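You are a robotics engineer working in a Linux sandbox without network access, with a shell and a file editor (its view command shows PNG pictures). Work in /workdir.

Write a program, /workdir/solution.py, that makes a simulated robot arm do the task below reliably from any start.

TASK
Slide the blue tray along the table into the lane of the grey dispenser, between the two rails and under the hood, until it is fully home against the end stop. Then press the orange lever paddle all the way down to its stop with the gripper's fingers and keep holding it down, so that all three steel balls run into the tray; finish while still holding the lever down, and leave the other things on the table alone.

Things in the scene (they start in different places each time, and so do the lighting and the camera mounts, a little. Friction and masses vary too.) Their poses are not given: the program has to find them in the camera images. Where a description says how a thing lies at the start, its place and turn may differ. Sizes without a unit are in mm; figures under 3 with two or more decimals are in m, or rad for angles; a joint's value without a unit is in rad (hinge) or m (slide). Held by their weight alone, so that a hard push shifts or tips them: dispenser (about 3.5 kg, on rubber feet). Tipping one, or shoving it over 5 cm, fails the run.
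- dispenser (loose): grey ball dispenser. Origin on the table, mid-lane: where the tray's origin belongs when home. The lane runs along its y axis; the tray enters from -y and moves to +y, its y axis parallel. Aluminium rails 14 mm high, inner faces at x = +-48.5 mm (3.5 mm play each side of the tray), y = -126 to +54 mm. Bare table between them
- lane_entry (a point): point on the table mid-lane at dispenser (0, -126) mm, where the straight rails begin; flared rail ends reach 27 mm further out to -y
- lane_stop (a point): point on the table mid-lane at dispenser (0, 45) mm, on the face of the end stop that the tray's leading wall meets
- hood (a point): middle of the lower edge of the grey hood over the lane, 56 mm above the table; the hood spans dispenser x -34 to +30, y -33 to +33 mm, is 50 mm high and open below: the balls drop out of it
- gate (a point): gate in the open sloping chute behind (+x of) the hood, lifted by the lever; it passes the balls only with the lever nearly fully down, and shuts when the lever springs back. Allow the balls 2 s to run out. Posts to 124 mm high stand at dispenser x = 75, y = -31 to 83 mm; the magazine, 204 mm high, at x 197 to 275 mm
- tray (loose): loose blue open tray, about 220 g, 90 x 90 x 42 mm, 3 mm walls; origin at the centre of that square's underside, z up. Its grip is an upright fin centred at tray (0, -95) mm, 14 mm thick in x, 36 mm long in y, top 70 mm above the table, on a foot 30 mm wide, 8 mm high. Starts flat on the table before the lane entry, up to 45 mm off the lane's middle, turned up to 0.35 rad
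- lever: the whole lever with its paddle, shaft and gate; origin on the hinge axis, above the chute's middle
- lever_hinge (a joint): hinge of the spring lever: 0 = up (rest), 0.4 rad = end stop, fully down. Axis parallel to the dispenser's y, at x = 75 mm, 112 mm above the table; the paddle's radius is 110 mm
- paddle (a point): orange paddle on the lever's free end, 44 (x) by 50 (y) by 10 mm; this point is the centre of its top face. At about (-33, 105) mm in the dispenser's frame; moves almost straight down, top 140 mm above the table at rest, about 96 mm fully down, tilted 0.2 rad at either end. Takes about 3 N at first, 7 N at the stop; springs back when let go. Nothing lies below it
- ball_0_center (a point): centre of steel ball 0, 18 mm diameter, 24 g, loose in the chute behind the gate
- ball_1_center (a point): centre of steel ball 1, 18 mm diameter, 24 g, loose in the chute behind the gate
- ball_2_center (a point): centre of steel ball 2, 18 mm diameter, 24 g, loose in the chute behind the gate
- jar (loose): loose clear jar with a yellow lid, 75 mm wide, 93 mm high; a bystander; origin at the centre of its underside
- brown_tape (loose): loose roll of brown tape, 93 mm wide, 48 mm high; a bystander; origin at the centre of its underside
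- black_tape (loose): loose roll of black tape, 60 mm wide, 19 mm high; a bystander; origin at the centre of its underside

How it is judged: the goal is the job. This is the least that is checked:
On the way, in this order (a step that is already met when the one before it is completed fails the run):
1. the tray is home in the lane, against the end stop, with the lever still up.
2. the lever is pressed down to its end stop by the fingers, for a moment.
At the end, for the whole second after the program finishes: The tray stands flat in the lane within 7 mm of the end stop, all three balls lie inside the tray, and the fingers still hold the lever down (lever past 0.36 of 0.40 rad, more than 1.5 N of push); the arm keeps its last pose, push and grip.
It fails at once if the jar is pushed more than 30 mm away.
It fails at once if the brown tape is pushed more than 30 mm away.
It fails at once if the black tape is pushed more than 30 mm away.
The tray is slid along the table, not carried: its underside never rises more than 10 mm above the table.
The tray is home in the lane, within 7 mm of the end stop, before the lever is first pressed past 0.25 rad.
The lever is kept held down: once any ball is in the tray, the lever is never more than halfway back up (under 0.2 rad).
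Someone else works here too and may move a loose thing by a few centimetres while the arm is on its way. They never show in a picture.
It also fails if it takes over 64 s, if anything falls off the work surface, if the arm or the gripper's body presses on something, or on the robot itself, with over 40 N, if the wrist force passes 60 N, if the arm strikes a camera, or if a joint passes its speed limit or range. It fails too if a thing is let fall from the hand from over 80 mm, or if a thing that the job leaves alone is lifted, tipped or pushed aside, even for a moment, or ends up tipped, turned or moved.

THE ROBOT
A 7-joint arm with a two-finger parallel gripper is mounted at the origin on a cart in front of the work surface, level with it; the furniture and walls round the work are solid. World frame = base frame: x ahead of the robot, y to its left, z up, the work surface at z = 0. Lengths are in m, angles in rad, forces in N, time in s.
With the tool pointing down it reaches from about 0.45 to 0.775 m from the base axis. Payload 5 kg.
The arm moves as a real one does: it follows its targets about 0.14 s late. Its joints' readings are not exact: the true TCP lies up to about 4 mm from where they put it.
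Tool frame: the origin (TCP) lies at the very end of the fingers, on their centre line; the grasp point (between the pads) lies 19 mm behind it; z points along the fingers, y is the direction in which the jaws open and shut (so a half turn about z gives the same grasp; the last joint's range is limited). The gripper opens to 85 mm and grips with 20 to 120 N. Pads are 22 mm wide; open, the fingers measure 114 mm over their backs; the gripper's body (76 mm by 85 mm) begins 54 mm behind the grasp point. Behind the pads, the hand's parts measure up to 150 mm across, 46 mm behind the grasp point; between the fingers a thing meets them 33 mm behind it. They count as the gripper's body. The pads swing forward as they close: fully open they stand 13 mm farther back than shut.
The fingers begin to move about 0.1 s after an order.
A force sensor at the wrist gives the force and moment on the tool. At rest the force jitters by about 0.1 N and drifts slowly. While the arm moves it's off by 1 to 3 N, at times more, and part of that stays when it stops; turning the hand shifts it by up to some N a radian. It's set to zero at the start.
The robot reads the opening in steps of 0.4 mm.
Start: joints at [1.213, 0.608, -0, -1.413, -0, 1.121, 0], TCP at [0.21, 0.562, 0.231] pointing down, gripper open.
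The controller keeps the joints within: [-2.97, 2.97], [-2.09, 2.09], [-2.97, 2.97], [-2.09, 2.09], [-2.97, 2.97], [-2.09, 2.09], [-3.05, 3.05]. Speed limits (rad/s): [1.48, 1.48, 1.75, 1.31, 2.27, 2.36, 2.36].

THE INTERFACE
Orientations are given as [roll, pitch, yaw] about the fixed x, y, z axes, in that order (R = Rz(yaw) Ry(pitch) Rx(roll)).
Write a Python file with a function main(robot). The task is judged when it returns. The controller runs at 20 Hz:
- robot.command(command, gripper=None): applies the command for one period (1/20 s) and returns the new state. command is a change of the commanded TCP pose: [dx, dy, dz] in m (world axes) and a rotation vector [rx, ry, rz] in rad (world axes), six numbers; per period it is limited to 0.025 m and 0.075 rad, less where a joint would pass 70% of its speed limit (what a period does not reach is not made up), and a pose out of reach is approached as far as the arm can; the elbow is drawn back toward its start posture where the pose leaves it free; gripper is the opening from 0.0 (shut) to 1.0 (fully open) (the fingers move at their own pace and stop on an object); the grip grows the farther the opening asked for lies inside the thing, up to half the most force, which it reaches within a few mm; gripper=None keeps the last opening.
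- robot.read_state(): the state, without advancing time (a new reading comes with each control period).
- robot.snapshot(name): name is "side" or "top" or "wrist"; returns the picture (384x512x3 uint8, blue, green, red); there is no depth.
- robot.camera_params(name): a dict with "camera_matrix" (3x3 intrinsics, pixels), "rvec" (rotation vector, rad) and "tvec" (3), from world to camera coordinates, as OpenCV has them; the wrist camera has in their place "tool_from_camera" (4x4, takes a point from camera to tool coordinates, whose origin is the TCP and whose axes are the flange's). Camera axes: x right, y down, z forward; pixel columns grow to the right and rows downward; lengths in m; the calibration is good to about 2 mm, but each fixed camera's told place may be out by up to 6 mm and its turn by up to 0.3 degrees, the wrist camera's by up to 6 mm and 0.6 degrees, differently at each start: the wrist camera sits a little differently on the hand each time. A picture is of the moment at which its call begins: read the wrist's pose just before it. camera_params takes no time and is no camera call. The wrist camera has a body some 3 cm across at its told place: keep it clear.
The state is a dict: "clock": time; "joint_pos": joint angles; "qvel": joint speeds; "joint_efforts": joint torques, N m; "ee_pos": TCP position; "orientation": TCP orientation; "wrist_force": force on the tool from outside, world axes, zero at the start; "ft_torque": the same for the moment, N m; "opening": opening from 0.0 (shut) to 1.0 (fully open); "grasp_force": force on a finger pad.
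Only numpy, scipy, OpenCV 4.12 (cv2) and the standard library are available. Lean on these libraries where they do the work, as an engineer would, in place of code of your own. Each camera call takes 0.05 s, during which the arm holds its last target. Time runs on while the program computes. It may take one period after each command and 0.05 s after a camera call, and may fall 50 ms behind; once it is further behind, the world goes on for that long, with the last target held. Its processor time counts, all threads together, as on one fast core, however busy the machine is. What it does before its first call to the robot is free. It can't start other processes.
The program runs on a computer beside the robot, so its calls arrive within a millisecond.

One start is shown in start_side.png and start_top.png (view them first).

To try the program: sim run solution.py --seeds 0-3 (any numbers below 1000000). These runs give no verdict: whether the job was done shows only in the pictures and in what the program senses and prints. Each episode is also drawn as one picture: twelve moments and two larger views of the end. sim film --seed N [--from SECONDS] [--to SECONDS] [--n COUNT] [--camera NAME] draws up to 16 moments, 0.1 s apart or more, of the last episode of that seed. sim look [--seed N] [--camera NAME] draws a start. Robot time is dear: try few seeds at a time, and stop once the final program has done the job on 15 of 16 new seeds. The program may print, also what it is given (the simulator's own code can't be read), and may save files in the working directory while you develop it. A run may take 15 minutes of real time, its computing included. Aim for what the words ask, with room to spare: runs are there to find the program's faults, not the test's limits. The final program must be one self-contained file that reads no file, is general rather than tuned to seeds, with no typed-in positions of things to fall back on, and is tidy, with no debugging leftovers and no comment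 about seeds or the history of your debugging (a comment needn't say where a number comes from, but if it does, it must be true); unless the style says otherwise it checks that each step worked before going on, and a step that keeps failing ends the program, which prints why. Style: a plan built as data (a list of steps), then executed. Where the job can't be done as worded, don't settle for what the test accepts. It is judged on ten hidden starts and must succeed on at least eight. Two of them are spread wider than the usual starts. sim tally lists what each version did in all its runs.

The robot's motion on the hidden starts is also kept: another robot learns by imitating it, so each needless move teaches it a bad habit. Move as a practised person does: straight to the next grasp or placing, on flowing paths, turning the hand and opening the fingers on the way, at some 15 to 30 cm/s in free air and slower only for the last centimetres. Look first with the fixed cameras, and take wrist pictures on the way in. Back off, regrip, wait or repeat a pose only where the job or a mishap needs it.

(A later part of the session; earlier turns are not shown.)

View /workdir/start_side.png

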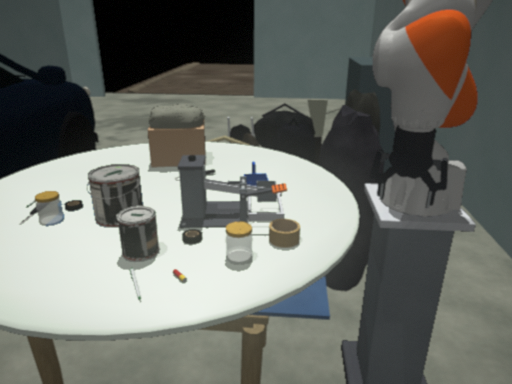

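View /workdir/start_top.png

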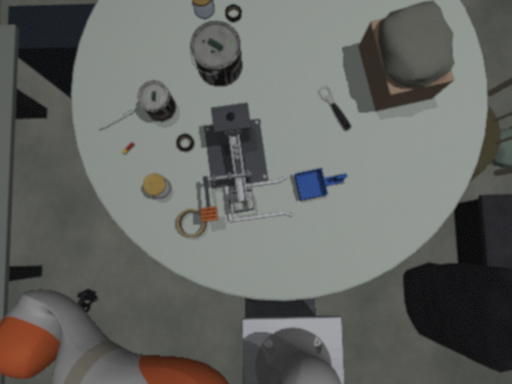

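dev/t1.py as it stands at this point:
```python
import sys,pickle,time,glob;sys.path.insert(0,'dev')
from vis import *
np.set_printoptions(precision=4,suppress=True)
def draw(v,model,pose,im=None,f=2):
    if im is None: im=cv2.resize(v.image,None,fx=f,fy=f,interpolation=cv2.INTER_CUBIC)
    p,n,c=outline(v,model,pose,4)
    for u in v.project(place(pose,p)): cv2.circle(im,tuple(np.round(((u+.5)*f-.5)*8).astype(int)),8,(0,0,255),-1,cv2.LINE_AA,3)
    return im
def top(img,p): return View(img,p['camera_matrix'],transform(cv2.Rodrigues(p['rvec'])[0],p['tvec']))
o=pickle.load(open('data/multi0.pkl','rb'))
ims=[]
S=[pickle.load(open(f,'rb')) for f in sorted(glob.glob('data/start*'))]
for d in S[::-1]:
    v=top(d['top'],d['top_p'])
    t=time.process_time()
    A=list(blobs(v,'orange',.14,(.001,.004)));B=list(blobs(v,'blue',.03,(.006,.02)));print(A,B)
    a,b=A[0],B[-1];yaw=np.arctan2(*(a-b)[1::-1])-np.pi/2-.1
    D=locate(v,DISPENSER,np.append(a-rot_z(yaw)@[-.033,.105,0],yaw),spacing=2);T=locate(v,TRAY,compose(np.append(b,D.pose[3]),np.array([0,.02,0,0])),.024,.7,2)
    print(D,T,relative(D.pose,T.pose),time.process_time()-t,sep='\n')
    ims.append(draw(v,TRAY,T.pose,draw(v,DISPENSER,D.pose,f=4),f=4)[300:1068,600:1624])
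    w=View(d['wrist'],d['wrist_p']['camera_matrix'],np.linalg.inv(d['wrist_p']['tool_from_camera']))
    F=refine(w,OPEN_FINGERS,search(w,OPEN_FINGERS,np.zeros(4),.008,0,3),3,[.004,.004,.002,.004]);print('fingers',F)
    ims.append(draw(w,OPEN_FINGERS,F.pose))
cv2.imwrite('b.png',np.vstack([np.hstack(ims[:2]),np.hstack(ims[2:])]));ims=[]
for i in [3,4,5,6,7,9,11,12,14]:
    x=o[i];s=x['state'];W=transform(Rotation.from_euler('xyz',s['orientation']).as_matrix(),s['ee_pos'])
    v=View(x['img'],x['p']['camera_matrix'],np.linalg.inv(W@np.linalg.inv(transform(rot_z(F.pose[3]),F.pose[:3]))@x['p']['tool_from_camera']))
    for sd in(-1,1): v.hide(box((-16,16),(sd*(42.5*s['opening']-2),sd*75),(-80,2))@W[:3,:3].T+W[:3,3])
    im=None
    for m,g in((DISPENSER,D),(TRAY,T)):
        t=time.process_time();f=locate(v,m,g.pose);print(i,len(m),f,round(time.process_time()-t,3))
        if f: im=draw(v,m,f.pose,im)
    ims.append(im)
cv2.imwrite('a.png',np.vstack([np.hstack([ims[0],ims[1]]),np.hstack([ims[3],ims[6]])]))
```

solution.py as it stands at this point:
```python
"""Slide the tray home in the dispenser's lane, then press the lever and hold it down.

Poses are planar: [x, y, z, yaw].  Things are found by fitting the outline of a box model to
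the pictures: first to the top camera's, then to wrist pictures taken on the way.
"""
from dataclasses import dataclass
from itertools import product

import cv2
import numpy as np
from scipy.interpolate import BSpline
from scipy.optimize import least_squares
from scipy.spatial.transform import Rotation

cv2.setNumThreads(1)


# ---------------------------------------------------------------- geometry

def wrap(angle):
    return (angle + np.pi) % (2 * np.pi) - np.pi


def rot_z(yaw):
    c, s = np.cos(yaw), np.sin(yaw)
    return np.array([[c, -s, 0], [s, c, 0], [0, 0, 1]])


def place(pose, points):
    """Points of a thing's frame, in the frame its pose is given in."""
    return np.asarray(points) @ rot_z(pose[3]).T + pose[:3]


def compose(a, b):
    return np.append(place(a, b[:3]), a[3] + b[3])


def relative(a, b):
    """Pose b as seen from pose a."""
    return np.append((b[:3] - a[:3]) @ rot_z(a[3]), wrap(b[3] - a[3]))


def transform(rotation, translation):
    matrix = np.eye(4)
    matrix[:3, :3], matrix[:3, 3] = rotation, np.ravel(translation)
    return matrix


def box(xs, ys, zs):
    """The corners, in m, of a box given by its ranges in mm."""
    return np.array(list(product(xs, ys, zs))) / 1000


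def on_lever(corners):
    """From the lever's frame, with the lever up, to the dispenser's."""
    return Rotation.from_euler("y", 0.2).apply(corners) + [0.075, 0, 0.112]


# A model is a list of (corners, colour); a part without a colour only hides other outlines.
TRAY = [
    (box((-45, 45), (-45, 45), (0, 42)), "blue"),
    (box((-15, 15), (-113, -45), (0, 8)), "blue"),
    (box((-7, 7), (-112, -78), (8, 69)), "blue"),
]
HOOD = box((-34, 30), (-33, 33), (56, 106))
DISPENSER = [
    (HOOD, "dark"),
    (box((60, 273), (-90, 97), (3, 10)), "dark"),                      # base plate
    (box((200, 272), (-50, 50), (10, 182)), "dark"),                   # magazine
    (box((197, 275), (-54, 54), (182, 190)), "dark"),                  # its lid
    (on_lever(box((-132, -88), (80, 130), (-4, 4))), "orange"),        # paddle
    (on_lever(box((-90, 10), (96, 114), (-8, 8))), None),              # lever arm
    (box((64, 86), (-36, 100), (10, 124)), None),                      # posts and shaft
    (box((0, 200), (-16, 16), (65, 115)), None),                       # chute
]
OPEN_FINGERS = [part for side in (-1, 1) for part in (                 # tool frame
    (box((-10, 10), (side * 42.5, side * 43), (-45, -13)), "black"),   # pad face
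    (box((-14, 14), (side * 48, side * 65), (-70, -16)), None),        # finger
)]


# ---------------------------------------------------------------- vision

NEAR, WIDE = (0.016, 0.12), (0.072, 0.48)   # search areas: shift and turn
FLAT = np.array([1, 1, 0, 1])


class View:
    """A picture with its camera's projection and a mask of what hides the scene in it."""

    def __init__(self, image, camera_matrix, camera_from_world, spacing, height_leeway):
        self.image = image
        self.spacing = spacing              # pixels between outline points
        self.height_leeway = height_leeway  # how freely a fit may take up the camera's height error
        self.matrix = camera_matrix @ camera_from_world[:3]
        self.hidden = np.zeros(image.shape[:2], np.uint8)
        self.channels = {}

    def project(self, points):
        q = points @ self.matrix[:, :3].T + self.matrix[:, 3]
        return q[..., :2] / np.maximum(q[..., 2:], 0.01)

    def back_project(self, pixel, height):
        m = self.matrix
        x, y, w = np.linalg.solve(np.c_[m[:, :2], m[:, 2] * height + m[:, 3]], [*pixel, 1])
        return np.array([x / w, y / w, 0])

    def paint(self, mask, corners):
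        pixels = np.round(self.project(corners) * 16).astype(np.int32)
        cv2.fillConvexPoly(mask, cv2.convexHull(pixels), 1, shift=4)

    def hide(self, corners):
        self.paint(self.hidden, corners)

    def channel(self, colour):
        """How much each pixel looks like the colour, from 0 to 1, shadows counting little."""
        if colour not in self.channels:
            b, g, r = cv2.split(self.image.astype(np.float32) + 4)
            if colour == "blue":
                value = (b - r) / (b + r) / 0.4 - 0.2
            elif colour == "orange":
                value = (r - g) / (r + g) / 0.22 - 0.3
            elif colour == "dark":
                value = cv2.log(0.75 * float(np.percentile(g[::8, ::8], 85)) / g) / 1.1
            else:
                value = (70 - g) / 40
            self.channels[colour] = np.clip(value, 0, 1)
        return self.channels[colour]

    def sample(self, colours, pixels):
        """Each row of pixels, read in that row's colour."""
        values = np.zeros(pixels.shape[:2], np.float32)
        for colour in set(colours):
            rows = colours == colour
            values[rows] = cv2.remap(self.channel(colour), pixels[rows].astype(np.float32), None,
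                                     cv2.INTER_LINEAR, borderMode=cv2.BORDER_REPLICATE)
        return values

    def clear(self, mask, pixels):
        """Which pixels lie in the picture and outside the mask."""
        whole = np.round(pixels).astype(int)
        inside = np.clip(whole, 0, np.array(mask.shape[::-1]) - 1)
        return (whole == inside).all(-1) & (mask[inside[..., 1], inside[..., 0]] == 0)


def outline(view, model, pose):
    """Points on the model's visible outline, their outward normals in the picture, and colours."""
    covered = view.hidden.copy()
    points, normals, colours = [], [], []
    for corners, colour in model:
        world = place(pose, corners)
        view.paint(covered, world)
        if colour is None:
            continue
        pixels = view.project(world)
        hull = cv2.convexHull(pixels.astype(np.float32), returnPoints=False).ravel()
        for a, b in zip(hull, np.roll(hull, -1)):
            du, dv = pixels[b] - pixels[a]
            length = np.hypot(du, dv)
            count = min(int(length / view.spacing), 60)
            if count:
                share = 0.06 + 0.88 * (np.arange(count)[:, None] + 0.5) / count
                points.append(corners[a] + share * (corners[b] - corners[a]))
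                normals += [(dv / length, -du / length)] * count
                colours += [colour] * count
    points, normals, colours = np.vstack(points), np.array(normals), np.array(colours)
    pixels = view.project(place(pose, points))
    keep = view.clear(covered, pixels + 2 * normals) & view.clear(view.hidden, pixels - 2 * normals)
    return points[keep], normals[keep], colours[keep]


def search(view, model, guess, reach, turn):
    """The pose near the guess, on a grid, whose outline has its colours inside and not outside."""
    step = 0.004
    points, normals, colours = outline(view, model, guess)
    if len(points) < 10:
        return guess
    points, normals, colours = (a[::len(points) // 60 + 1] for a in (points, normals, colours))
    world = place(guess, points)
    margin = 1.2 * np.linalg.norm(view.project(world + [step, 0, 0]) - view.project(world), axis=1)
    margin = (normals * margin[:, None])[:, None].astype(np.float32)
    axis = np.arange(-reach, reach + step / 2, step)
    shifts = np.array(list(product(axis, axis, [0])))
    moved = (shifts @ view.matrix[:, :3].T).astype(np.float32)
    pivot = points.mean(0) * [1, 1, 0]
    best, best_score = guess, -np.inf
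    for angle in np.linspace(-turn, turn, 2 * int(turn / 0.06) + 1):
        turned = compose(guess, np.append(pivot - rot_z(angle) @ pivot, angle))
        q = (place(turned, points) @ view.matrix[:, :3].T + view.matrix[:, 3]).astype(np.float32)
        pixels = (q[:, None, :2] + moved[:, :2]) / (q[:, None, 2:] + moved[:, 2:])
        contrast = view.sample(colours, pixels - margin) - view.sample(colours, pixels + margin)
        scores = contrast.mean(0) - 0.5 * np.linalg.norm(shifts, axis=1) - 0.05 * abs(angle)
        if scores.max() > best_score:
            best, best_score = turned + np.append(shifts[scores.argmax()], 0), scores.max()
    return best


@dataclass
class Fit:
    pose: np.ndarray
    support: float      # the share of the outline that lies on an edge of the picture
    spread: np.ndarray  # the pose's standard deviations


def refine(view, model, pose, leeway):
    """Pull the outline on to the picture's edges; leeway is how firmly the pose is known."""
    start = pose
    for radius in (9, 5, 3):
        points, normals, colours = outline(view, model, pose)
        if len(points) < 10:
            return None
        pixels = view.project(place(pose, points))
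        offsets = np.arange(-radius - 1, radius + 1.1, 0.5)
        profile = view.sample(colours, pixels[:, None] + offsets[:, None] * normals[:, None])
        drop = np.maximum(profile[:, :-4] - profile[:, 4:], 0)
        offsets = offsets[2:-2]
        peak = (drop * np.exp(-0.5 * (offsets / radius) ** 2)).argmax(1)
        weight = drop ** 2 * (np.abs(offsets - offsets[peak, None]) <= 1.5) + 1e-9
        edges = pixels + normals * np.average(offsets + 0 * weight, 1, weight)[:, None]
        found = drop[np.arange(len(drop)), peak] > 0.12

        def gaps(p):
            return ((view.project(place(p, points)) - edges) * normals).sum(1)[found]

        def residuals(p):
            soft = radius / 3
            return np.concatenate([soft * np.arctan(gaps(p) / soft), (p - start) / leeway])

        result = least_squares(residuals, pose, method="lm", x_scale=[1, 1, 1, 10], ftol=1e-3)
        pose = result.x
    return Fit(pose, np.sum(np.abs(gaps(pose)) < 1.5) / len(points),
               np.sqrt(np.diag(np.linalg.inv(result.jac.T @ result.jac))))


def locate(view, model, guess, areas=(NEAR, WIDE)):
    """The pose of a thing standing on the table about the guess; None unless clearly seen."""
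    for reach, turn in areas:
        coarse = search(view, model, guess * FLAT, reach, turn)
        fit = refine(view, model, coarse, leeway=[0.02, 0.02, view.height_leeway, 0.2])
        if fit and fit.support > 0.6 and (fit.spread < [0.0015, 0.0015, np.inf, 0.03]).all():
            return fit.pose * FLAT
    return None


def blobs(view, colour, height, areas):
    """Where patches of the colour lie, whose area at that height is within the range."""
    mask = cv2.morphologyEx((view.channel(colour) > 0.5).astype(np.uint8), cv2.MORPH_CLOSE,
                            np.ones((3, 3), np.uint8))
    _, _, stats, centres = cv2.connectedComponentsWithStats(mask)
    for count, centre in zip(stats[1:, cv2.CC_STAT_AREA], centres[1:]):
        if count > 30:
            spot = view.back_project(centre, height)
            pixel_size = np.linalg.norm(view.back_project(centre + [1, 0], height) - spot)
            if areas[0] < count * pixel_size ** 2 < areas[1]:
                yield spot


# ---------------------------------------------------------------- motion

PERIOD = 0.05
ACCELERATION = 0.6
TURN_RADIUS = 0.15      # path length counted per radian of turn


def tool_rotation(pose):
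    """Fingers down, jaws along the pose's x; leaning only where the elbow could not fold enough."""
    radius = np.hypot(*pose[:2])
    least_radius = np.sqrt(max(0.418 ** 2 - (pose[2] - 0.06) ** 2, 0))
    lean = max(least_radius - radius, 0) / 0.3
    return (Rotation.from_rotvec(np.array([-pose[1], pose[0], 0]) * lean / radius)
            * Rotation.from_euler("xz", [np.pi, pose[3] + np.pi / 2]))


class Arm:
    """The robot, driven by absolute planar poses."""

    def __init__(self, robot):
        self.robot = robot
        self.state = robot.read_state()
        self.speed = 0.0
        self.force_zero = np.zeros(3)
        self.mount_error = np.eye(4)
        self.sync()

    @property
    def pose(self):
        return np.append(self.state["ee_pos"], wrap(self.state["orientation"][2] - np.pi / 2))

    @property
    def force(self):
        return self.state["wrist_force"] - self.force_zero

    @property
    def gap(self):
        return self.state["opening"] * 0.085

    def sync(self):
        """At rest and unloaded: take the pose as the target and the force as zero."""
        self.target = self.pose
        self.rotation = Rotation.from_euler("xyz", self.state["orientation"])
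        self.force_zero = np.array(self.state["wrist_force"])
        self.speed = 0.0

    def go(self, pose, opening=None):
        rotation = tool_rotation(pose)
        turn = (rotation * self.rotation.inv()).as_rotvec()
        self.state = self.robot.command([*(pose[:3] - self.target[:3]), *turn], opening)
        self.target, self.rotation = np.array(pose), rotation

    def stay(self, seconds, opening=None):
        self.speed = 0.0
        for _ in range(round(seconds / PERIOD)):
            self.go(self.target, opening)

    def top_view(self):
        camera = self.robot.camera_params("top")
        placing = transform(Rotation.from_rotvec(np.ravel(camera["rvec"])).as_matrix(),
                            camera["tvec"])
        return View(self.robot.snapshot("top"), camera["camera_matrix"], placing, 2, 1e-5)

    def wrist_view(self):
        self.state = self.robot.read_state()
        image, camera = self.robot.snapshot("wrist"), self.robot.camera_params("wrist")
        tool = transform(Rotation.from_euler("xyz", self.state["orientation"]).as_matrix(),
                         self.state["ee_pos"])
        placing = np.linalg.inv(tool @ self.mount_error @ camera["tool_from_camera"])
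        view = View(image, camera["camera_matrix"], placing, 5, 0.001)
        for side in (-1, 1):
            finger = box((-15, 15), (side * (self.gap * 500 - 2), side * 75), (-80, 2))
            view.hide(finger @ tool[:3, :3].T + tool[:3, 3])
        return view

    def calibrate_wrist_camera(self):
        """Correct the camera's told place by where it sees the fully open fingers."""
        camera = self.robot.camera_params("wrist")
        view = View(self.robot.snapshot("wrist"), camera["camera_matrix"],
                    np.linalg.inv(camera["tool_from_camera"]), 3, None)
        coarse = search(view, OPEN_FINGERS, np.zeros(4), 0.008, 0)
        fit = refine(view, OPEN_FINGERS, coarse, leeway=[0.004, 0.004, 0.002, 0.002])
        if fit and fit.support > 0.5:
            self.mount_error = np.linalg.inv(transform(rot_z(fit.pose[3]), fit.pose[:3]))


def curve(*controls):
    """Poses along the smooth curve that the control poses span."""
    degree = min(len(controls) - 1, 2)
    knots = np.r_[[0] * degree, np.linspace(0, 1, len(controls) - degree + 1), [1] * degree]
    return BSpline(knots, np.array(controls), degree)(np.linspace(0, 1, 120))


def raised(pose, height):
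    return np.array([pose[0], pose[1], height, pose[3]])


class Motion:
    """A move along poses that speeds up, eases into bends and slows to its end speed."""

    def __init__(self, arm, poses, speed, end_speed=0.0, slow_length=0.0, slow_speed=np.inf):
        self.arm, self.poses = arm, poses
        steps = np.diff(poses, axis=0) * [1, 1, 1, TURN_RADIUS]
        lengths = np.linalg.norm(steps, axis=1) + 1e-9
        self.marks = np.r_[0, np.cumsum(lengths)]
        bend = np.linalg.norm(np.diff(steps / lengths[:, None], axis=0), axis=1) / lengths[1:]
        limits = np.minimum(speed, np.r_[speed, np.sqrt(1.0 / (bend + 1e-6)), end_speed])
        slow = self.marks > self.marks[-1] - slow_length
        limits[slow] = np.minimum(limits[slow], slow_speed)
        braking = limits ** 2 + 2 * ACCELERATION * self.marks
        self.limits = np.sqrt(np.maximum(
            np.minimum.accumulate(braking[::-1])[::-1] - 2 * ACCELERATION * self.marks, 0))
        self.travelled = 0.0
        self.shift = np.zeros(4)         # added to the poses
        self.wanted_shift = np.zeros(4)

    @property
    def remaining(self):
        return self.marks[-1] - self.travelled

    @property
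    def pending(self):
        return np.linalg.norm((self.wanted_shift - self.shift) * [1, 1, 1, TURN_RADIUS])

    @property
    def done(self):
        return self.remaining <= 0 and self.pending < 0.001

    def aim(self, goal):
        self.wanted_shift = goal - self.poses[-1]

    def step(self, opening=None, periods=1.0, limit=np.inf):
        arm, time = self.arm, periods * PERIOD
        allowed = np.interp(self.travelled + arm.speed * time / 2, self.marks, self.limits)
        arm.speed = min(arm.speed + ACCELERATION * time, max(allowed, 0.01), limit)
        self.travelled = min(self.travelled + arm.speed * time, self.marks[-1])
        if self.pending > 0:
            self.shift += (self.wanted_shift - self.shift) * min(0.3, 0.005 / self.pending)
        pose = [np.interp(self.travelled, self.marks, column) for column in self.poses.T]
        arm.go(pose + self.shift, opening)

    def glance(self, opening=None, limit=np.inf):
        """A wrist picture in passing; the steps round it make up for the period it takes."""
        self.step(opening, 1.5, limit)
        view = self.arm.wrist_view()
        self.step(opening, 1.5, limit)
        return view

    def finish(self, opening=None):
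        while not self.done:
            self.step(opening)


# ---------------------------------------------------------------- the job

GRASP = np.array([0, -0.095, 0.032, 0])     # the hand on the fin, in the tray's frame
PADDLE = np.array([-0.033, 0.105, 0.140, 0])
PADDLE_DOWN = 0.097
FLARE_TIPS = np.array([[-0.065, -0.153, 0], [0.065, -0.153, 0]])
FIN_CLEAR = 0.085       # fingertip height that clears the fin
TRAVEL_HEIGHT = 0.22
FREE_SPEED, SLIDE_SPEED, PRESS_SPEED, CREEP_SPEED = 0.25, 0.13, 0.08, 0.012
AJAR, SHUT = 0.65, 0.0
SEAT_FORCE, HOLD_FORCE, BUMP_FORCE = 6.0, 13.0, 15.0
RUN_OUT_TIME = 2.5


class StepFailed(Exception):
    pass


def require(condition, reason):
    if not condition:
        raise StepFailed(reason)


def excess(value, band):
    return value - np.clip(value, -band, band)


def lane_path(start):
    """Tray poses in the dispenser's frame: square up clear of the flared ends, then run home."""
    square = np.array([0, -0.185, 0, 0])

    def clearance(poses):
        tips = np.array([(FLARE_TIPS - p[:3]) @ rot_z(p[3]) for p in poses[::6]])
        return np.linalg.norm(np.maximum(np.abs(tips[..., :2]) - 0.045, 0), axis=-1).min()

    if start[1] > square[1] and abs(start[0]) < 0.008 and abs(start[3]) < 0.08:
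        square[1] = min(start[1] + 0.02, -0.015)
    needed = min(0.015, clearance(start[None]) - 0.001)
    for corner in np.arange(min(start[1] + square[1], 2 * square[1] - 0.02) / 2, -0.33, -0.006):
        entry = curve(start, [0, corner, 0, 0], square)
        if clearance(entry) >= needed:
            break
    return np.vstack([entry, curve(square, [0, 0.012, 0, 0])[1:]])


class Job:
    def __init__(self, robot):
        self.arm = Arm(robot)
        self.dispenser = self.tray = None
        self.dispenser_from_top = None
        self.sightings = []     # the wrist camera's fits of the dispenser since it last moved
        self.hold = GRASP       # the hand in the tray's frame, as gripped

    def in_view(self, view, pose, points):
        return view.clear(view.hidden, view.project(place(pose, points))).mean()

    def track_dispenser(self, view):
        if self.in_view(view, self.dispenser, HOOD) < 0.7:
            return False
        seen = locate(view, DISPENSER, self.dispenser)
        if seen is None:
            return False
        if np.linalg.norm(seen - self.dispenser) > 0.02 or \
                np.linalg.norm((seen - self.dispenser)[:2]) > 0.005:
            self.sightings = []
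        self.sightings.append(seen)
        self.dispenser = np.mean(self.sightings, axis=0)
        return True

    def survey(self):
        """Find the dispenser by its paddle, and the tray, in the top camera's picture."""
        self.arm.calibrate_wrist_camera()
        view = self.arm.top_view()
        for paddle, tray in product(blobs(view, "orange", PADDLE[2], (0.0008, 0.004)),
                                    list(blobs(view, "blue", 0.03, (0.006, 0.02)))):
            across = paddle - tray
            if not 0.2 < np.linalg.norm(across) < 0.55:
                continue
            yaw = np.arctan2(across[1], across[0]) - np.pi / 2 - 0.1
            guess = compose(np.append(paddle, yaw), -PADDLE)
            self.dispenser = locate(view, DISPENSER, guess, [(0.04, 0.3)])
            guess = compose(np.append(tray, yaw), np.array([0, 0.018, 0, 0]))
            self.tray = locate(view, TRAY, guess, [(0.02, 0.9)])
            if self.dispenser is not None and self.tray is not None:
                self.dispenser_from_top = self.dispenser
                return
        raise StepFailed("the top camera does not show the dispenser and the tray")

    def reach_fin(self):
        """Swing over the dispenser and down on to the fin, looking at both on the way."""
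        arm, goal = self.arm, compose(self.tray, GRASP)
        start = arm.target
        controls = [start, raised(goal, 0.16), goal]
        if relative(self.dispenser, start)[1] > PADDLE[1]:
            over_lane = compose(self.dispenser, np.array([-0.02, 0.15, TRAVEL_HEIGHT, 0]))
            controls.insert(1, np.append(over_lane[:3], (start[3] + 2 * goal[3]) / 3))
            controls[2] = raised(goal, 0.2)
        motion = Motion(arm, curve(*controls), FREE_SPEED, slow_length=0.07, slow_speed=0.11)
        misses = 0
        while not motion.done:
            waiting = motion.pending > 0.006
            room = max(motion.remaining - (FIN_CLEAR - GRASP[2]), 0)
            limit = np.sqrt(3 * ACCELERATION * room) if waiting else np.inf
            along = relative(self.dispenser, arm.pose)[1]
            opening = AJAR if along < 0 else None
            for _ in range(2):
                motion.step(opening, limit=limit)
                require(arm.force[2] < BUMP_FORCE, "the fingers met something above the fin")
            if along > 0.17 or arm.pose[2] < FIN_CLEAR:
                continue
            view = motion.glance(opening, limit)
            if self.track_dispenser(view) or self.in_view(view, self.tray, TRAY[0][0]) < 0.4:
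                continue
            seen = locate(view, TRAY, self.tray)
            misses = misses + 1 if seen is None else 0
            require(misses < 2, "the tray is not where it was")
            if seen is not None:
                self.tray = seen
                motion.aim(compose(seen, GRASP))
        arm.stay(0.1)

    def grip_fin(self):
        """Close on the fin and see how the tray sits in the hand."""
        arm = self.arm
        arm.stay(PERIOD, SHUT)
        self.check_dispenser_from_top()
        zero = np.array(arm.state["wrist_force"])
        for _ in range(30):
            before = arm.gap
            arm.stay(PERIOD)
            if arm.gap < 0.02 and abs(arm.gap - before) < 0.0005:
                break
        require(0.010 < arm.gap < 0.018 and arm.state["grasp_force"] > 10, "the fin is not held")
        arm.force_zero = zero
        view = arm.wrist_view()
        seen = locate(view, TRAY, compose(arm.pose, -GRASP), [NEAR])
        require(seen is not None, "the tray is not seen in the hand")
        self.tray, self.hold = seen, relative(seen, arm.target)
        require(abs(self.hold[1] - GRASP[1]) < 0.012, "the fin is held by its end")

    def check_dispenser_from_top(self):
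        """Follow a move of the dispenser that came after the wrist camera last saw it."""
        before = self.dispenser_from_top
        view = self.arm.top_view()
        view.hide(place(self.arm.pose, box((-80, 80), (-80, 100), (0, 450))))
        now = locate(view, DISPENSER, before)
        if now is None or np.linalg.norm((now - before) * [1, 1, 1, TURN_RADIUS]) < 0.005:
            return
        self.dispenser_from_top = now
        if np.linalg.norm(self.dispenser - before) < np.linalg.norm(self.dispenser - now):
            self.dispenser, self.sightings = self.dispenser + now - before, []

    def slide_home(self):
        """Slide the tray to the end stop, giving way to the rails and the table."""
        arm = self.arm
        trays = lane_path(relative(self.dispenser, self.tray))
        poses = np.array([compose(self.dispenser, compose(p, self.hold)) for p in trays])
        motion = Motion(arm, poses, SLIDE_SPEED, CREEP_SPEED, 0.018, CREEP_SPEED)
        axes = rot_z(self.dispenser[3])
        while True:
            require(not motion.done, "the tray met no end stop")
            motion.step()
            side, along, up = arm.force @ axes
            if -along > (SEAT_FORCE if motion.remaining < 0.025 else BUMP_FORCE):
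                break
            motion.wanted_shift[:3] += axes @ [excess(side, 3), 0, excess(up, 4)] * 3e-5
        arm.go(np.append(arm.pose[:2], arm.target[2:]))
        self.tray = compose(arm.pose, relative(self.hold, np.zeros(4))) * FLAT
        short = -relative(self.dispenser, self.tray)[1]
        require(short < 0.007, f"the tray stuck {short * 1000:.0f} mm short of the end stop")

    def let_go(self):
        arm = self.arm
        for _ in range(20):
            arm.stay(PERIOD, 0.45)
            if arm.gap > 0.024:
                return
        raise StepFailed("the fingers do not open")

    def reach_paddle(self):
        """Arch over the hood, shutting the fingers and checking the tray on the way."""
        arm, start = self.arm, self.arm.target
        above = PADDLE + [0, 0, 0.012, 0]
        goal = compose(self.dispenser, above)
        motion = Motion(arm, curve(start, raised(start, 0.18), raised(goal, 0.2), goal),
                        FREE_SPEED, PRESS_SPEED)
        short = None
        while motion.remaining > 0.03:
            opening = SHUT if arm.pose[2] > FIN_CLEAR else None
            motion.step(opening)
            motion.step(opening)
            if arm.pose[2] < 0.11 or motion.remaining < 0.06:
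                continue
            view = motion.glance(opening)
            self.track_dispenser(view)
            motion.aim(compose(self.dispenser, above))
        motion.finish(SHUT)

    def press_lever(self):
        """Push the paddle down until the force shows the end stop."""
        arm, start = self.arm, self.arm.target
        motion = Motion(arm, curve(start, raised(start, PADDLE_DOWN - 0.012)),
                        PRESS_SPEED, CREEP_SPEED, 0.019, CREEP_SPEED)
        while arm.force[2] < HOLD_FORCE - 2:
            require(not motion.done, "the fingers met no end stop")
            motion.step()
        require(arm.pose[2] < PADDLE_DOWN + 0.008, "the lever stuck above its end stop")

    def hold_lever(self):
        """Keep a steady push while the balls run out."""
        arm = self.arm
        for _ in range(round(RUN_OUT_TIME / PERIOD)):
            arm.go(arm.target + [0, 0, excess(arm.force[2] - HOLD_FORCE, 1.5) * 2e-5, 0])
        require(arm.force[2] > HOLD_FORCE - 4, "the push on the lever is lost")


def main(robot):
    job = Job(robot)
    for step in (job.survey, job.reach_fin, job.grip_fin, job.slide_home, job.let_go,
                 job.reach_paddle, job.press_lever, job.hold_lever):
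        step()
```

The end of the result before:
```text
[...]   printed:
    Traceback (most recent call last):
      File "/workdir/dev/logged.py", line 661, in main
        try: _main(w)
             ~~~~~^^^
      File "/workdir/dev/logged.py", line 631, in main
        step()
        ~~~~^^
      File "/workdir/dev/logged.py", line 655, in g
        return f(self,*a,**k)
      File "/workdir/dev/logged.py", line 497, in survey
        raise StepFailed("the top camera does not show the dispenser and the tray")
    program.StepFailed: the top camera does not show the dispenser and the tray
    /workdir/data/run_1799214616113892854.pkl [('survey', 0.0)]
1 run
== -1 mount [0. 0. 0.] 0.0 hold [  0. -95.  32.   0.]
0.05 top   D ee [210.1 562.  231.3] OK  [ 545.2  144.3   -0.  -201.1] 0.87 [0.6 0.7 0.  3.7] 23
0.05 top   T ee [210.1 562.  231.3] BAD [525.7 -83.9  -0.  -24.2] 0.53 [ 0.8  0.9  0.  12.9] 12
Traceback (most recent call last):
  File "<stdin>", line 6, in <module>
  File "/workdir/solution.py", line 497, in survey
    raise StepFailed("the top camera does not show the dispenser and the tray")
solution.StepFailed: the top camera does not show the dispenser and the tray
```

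```bash
cd /workdir; python3 - <<'E'
s=open('solution.py').read()
a=s.index('            b, g, r = cv2.split'); b=s.index('            self.channels[colour] = np.clip')
s=s[:a]+'''            b, g, r = cv2.split(self.image.astype(np.float32) + 4)
            bright = float(np.percentile(g[::8, ::8], 85))
            if colour == "blue":
                value = (b - r) / (0.45 * bright)
            elif colour == "orange":
                value = (r - g) / (0.45 * bright)
            elif colour == "dark":
                value = cv2.log(0.85 * bright / g)
            else:
                value = (75 - g) / 50
'''+s[b:]
s=s.replace('''def blobs(view, colour, height, areas):
    """Where patches of the colour lie, whose area at that height is within the range."""
    mask = cv2.morphologyEx((view.channel(colour) > 0.5).astype(np.uint8), cv2.MORPH_CLOSE,
                            np.ones((3, 3), np.uint8))
''','''def blobs(view, hues, height, areas):
    """Where patches of the hues lie, whose area at that height is within the range."""
    hsv = cv2.cvtColor(view.image, cv2.COLOR_BGR2HSV)
    mask = cv2.inRange(hsv, (hues[0], 80, 35), (hues[1], 255, 255))
    mask = cv2.morphologyEx(mask, cv2.MORPH_CLOSE, np.ones((3, 3), np.uint8))
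''')
s=s.replace('blobs(view, "orange"','blobs(view, ORANGE_HUES').replace('blobs(view, "blue"','blobs(view, BLUE_HUES')
s=s.replace('FLAT = np','ORANGE_HUES, BLUE_HUES = (2, 17), (100, 125)\nFLAT = np')
open('solution.py','w').write(s)
E
cat > dev/t2.py <<'E'
import pickle,glob,numpy as np,sys,cv2;sys.path.insert(0,'.');import solution as S
np.set_printoptions(precision=4,suppress=True,linewidth=200)
r0=S.refine
def r(*a,**k):
    f=r0(*a,**k);print('  ',f);return f
S.refine=r
for f in sorted(glob.glob('data/start*')):
    d=pickle.load(open(f,'rb'))
    class R:
        read_state=lambda s:d['state']; snapshot=lambda s,n:d[n]; camera_params=lambda s,n:d[n+'_p']
    j=S.Job(R()); j.survey(); print(j.dispenser,j.tray,S.relative(j.dispenser,j.tray),j.arm.mount_error[:3,3])
S.refine=r0
for f in sorted(glob.glob('pics/look*'))+['start_top.png']:
    d['top']=cv2.imread(f); S.refine=r
    j=S.Job(R()); j.arm.calibrate_wrist_camera=lambda:0; j.survey(); print(j.dispenser,S.relative(j.dispenser,j.tray))
E
python3 dev/t2.py
```

```text
   Fit(pose=array([-0.0039,  0.0013, -0.0027, -0.0017]), support=np.float64(0.7326732673267327), spread=array([0.0001, 0.0001, 0.0002, 0.0017]))
   Fit(pose=array([ 0.5447,  0.1441, -0.    , -0.2003]), support=np.float64(0.9109947643979057), spread=array([0.0005, 0.0006, 0.    , 0.0031]))
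   Fit(pose=array([ 0.5286, -0.0822, -0.    , -0.0322]), support=np.float64(0.9873417721518988), spread=array([0.0009, 0.0009, 0.    , 0.0125]))
[ 0.5447  0.1441 -0.     -0.2003] [ 0.5286 -0.0822 -0.     -0.0322] [ 0.0292 -0.225   0.      0.1681] [ 0.0039 -0.0013  0.0027]
   Fit(pose=array([-0.0032, -0.0046, -0.0021, -0.0009]), support=np.float64(0.7575757575757576), spread=array([0.0001, 0.0001, 0.0002, 0.0017]))
   Fit(pose=array([ 0.8465, -0.2748,  0.    , -1.9916]), support=np.float64(0.06878306878306878), spread=array([0.0016, 0.002 , 0.    , 0.0235]))
   Fit(pose=array([ 0.4478, -0.11  , -0.    , -1.4426]), support=np.float64(0.5432098765432098), spread=array([0.0008, 0.0008, 0.    , 0.0242]))
   Fit(pose=array([ 0.7266, -0.296 ,  0.    , -2.348 ]), support=np.float64(0.05319148936170213), spread=array([0.0169, 0.0109, 0.    , 0.0585]))
   Fit(pose=array([ 0.4478, -0.11  , -0.    , -1.4444]), support=np.float64(0.5432098765432098), spread=array([0.0008, 0.0008, 0.    , 0.0243]))
   Fit(pose=array([ 0.7177, -0.3635, -0.    , -1.9078]), support=np.float64(0.08139534883720931), spread=array([0.0023, 0.0023, 0.    , 0.0107]))
   Fit(pose=array([ 0.453 , -0.1158,  0.    , -2.2985]), support=np.float64(0.30120481927710846), spread=array([0.0013, 0.0013, 0.    , 0.0311]))
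   Fit(pose=array([ 0.4204,  0.1386, -0.    ,  0.1797]), support=np.float64(0.8924731182795699), spread=array([0.0005, 0.0005, 0.    , 0.0031]))
   Fit(pose=array([ 0.4485, -0.1089, -0.    ,  0.1256]), support=np.float64(1.0), spread=array([0.0007, 0.0009, 0.    , 0.0118]))
[ 0.4204  0.1386 -0.      0.1797] [ 0.4485 -0.1089 -0.      0.1256] [-0.0165 -0.2485  0.     -0.0541] [0.0032 0.0046 0.0021]
   Fit(pose=array([ 0.5085,  0.0729, -0.    , -0.1575]), support=np.float64(0.7864583333333334), spread=array([0.0006, 0.0007, 0.    , 0.0036]))
   Fit(pose=array([ 0.4808, -0.1562, -0.    , -0.4538]), support=np.float64(0.759493670886076), spread=array([0.0009, 0.0009, 0.    , 0.0124]))
[ 0.5085  0.0729 -0.     -0.1575] [ 0.0086 -0.2306  0.     -0.2963]
   Fit(pose=array([ 0.4451,  0.0955, -0.    ,  0.028 ]), support=np.float64(0.868421052631579), spread=array([0.0005, 0.0005, 0.    , 0.0032]))
   Fit(pose=array([ 0.4138, -0.1542, -0.    , -0.1976]), support=np.float64(0.881578947368421), spread=array([0.0009, 0.0009, 0.    , 0.013 ]))
[ 0.4451  0.0955 -0.      0.028 ] [-0.0383 -0.2488  0.     -0.2256]
   Fit(pose=array([ 0.4536,  0.1282, -0.    , -0.1597]), support=np.float64(0.9518716577540107), spread=array([0.0005, 0.0005, 0.    , 0.0031]))
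   Fit(pose=array([ 0.4213, -0.1223, -0.    , -0.3784]), support=np.float64(0.9358974358974359), spread=array([0.0009, 0.0009, 0.    , 0.0126]))
[ 0.4536  0.1282 -0.     -0.1597] [ 0.0079 -0.2524  0.     -0.2187]
   Fit(pose=array([ 0.8123, -0.3026, -0.    , -1.6994]), support=np.float64(0.14754098360655737), spread=array([0.0014, 0.0013, 0.    , 0.0112]))
   Fit(pose=array([ 0.4496, -0.2046, -0.    , -1.8905]), support=np.float64(0.44871794871794873), spread=array([0.001 , 0.001 , 0.    , 0.0288]))
   Fit(pose=array([ 0.5152,  0.0379, -0.    , -0.0847]), support=np.float64(0.8186528497409327), spread=array([0.0006, 0.0006, 0.    , 0.0034]))
   Fit(pose=array([ 0.4553, -0.2071, -0.    , -0.4348]), support=np.float64(0.7125), spread=array([0.0009, 0.0009, 0.    , 0.012 ]))
[ 0.5152  0.0379 -0.     -0.0847] [-0.0389 -0.2492  0.     -0.3502]
   Fit(pose=array([ 0.5128,  0.0717, -0.    , -0.0876]), support=np.float64(0.8272251308900523), spread=array([0.0005, 0.0006, 0.    , 0.0035]))
   Fit(pose=array([ 0.5358, -0.17  , -0.    , -0.2277]), support=np.float64(0.8734177215189873), spread=array([0.0008, 0.0009, 0.    , 0.0116]))
[ 0.5128  0.0717 -0.     -0.0876] [ 0.044  -0.2387  0.     -0.1401]
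   Fit(pose=array([ 0.4798,  0.2295, -0.    , -0.1071]), support=np.float64(0.9631578947368421), spread=array([0.0004, 0.0005, 0.    , 0.003 ]))
   Fit(pose=array([ 0.437 ,  0.0084, -0.    ,  0.116 ]), support=np.float64(0.9324324324324325), spread=array([0.0007, 0.0009, 0.    , 0.0115]))
[ 0.4798  0.2295 -0.     -0.1071] [-0.019  -0.2244  0.      0.2231]
   Fit(pose=array([ 0.4553,  0.0358, -0.    ,  0.1262]), support=np.float64(0.8229166666666666), spread=array([0.0005, 0.0006, 0.    , 0.0033]))
   Fit(pose=array([ 0.5178, -0.2086, -0.    ,  0.0228]), support=np.float64(0.7468354430379747), spread=array([0.0009, 0.001 , 0.    , 0.0135]))
[ 0.4553  0.0358 -0.      0.1262] [ 0.0312 -0.2503  0.     -0.1033]
   Fit(pose=array([ 0.4539,  0.1452, -0.    ,  0.08  ]), support=np.float64(0.8385416666666666), spread=array([0.0005, 0.0005, 0.    , 0.0033]))
   Fit(pose=array([ 0.4915, -0.0743, -0.    ,  0.3726]), support=np.float64(0.92), spread=array([0.0007, 0.0009, 0.    , 0.0118]))
[ 0.4539  0.1452 -0.      0.08  ] [ 0.0199 -0.2218  0.      0.2925]
   Fit(pose=array([ 0.4911,  0.0351, -0.    , -0.1336]), support=np.float64(0.711340206185567), spread=array([0.0006, 0.0006, 0.    , 0.0034]))
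   Fit(pose=array([ 0.459 , -0.2257, -0.    ,  0.1064]), support=np.float64(0.7848101265822784), spread=array([0.0008, 0.001 , 0.    , 0.0132]))
[ 0.4911  0.0351 -0.     -0.1336] [ 0.0029 -0.2627  0.      0.24  ]
   Fit(pose=array([ 0.5099,  0.1477, -0.    ,  0.1195]), support=np.float64(0.7671957671957672), spread=array([0.0006, 0.0006, 0.    , 0.0034]))
   Fit(pose=array([ 0.5627, -0.0723, -0.    ,  0.1894]), support=np.float64(0.9230769230769231), spread=array([0.0008, 0.0009, 0.    , 0.0123]))
[ 0.5099  0.1477 -0.      0.1195] [ 0.0261 -0.2247  0.      0.0699]
```

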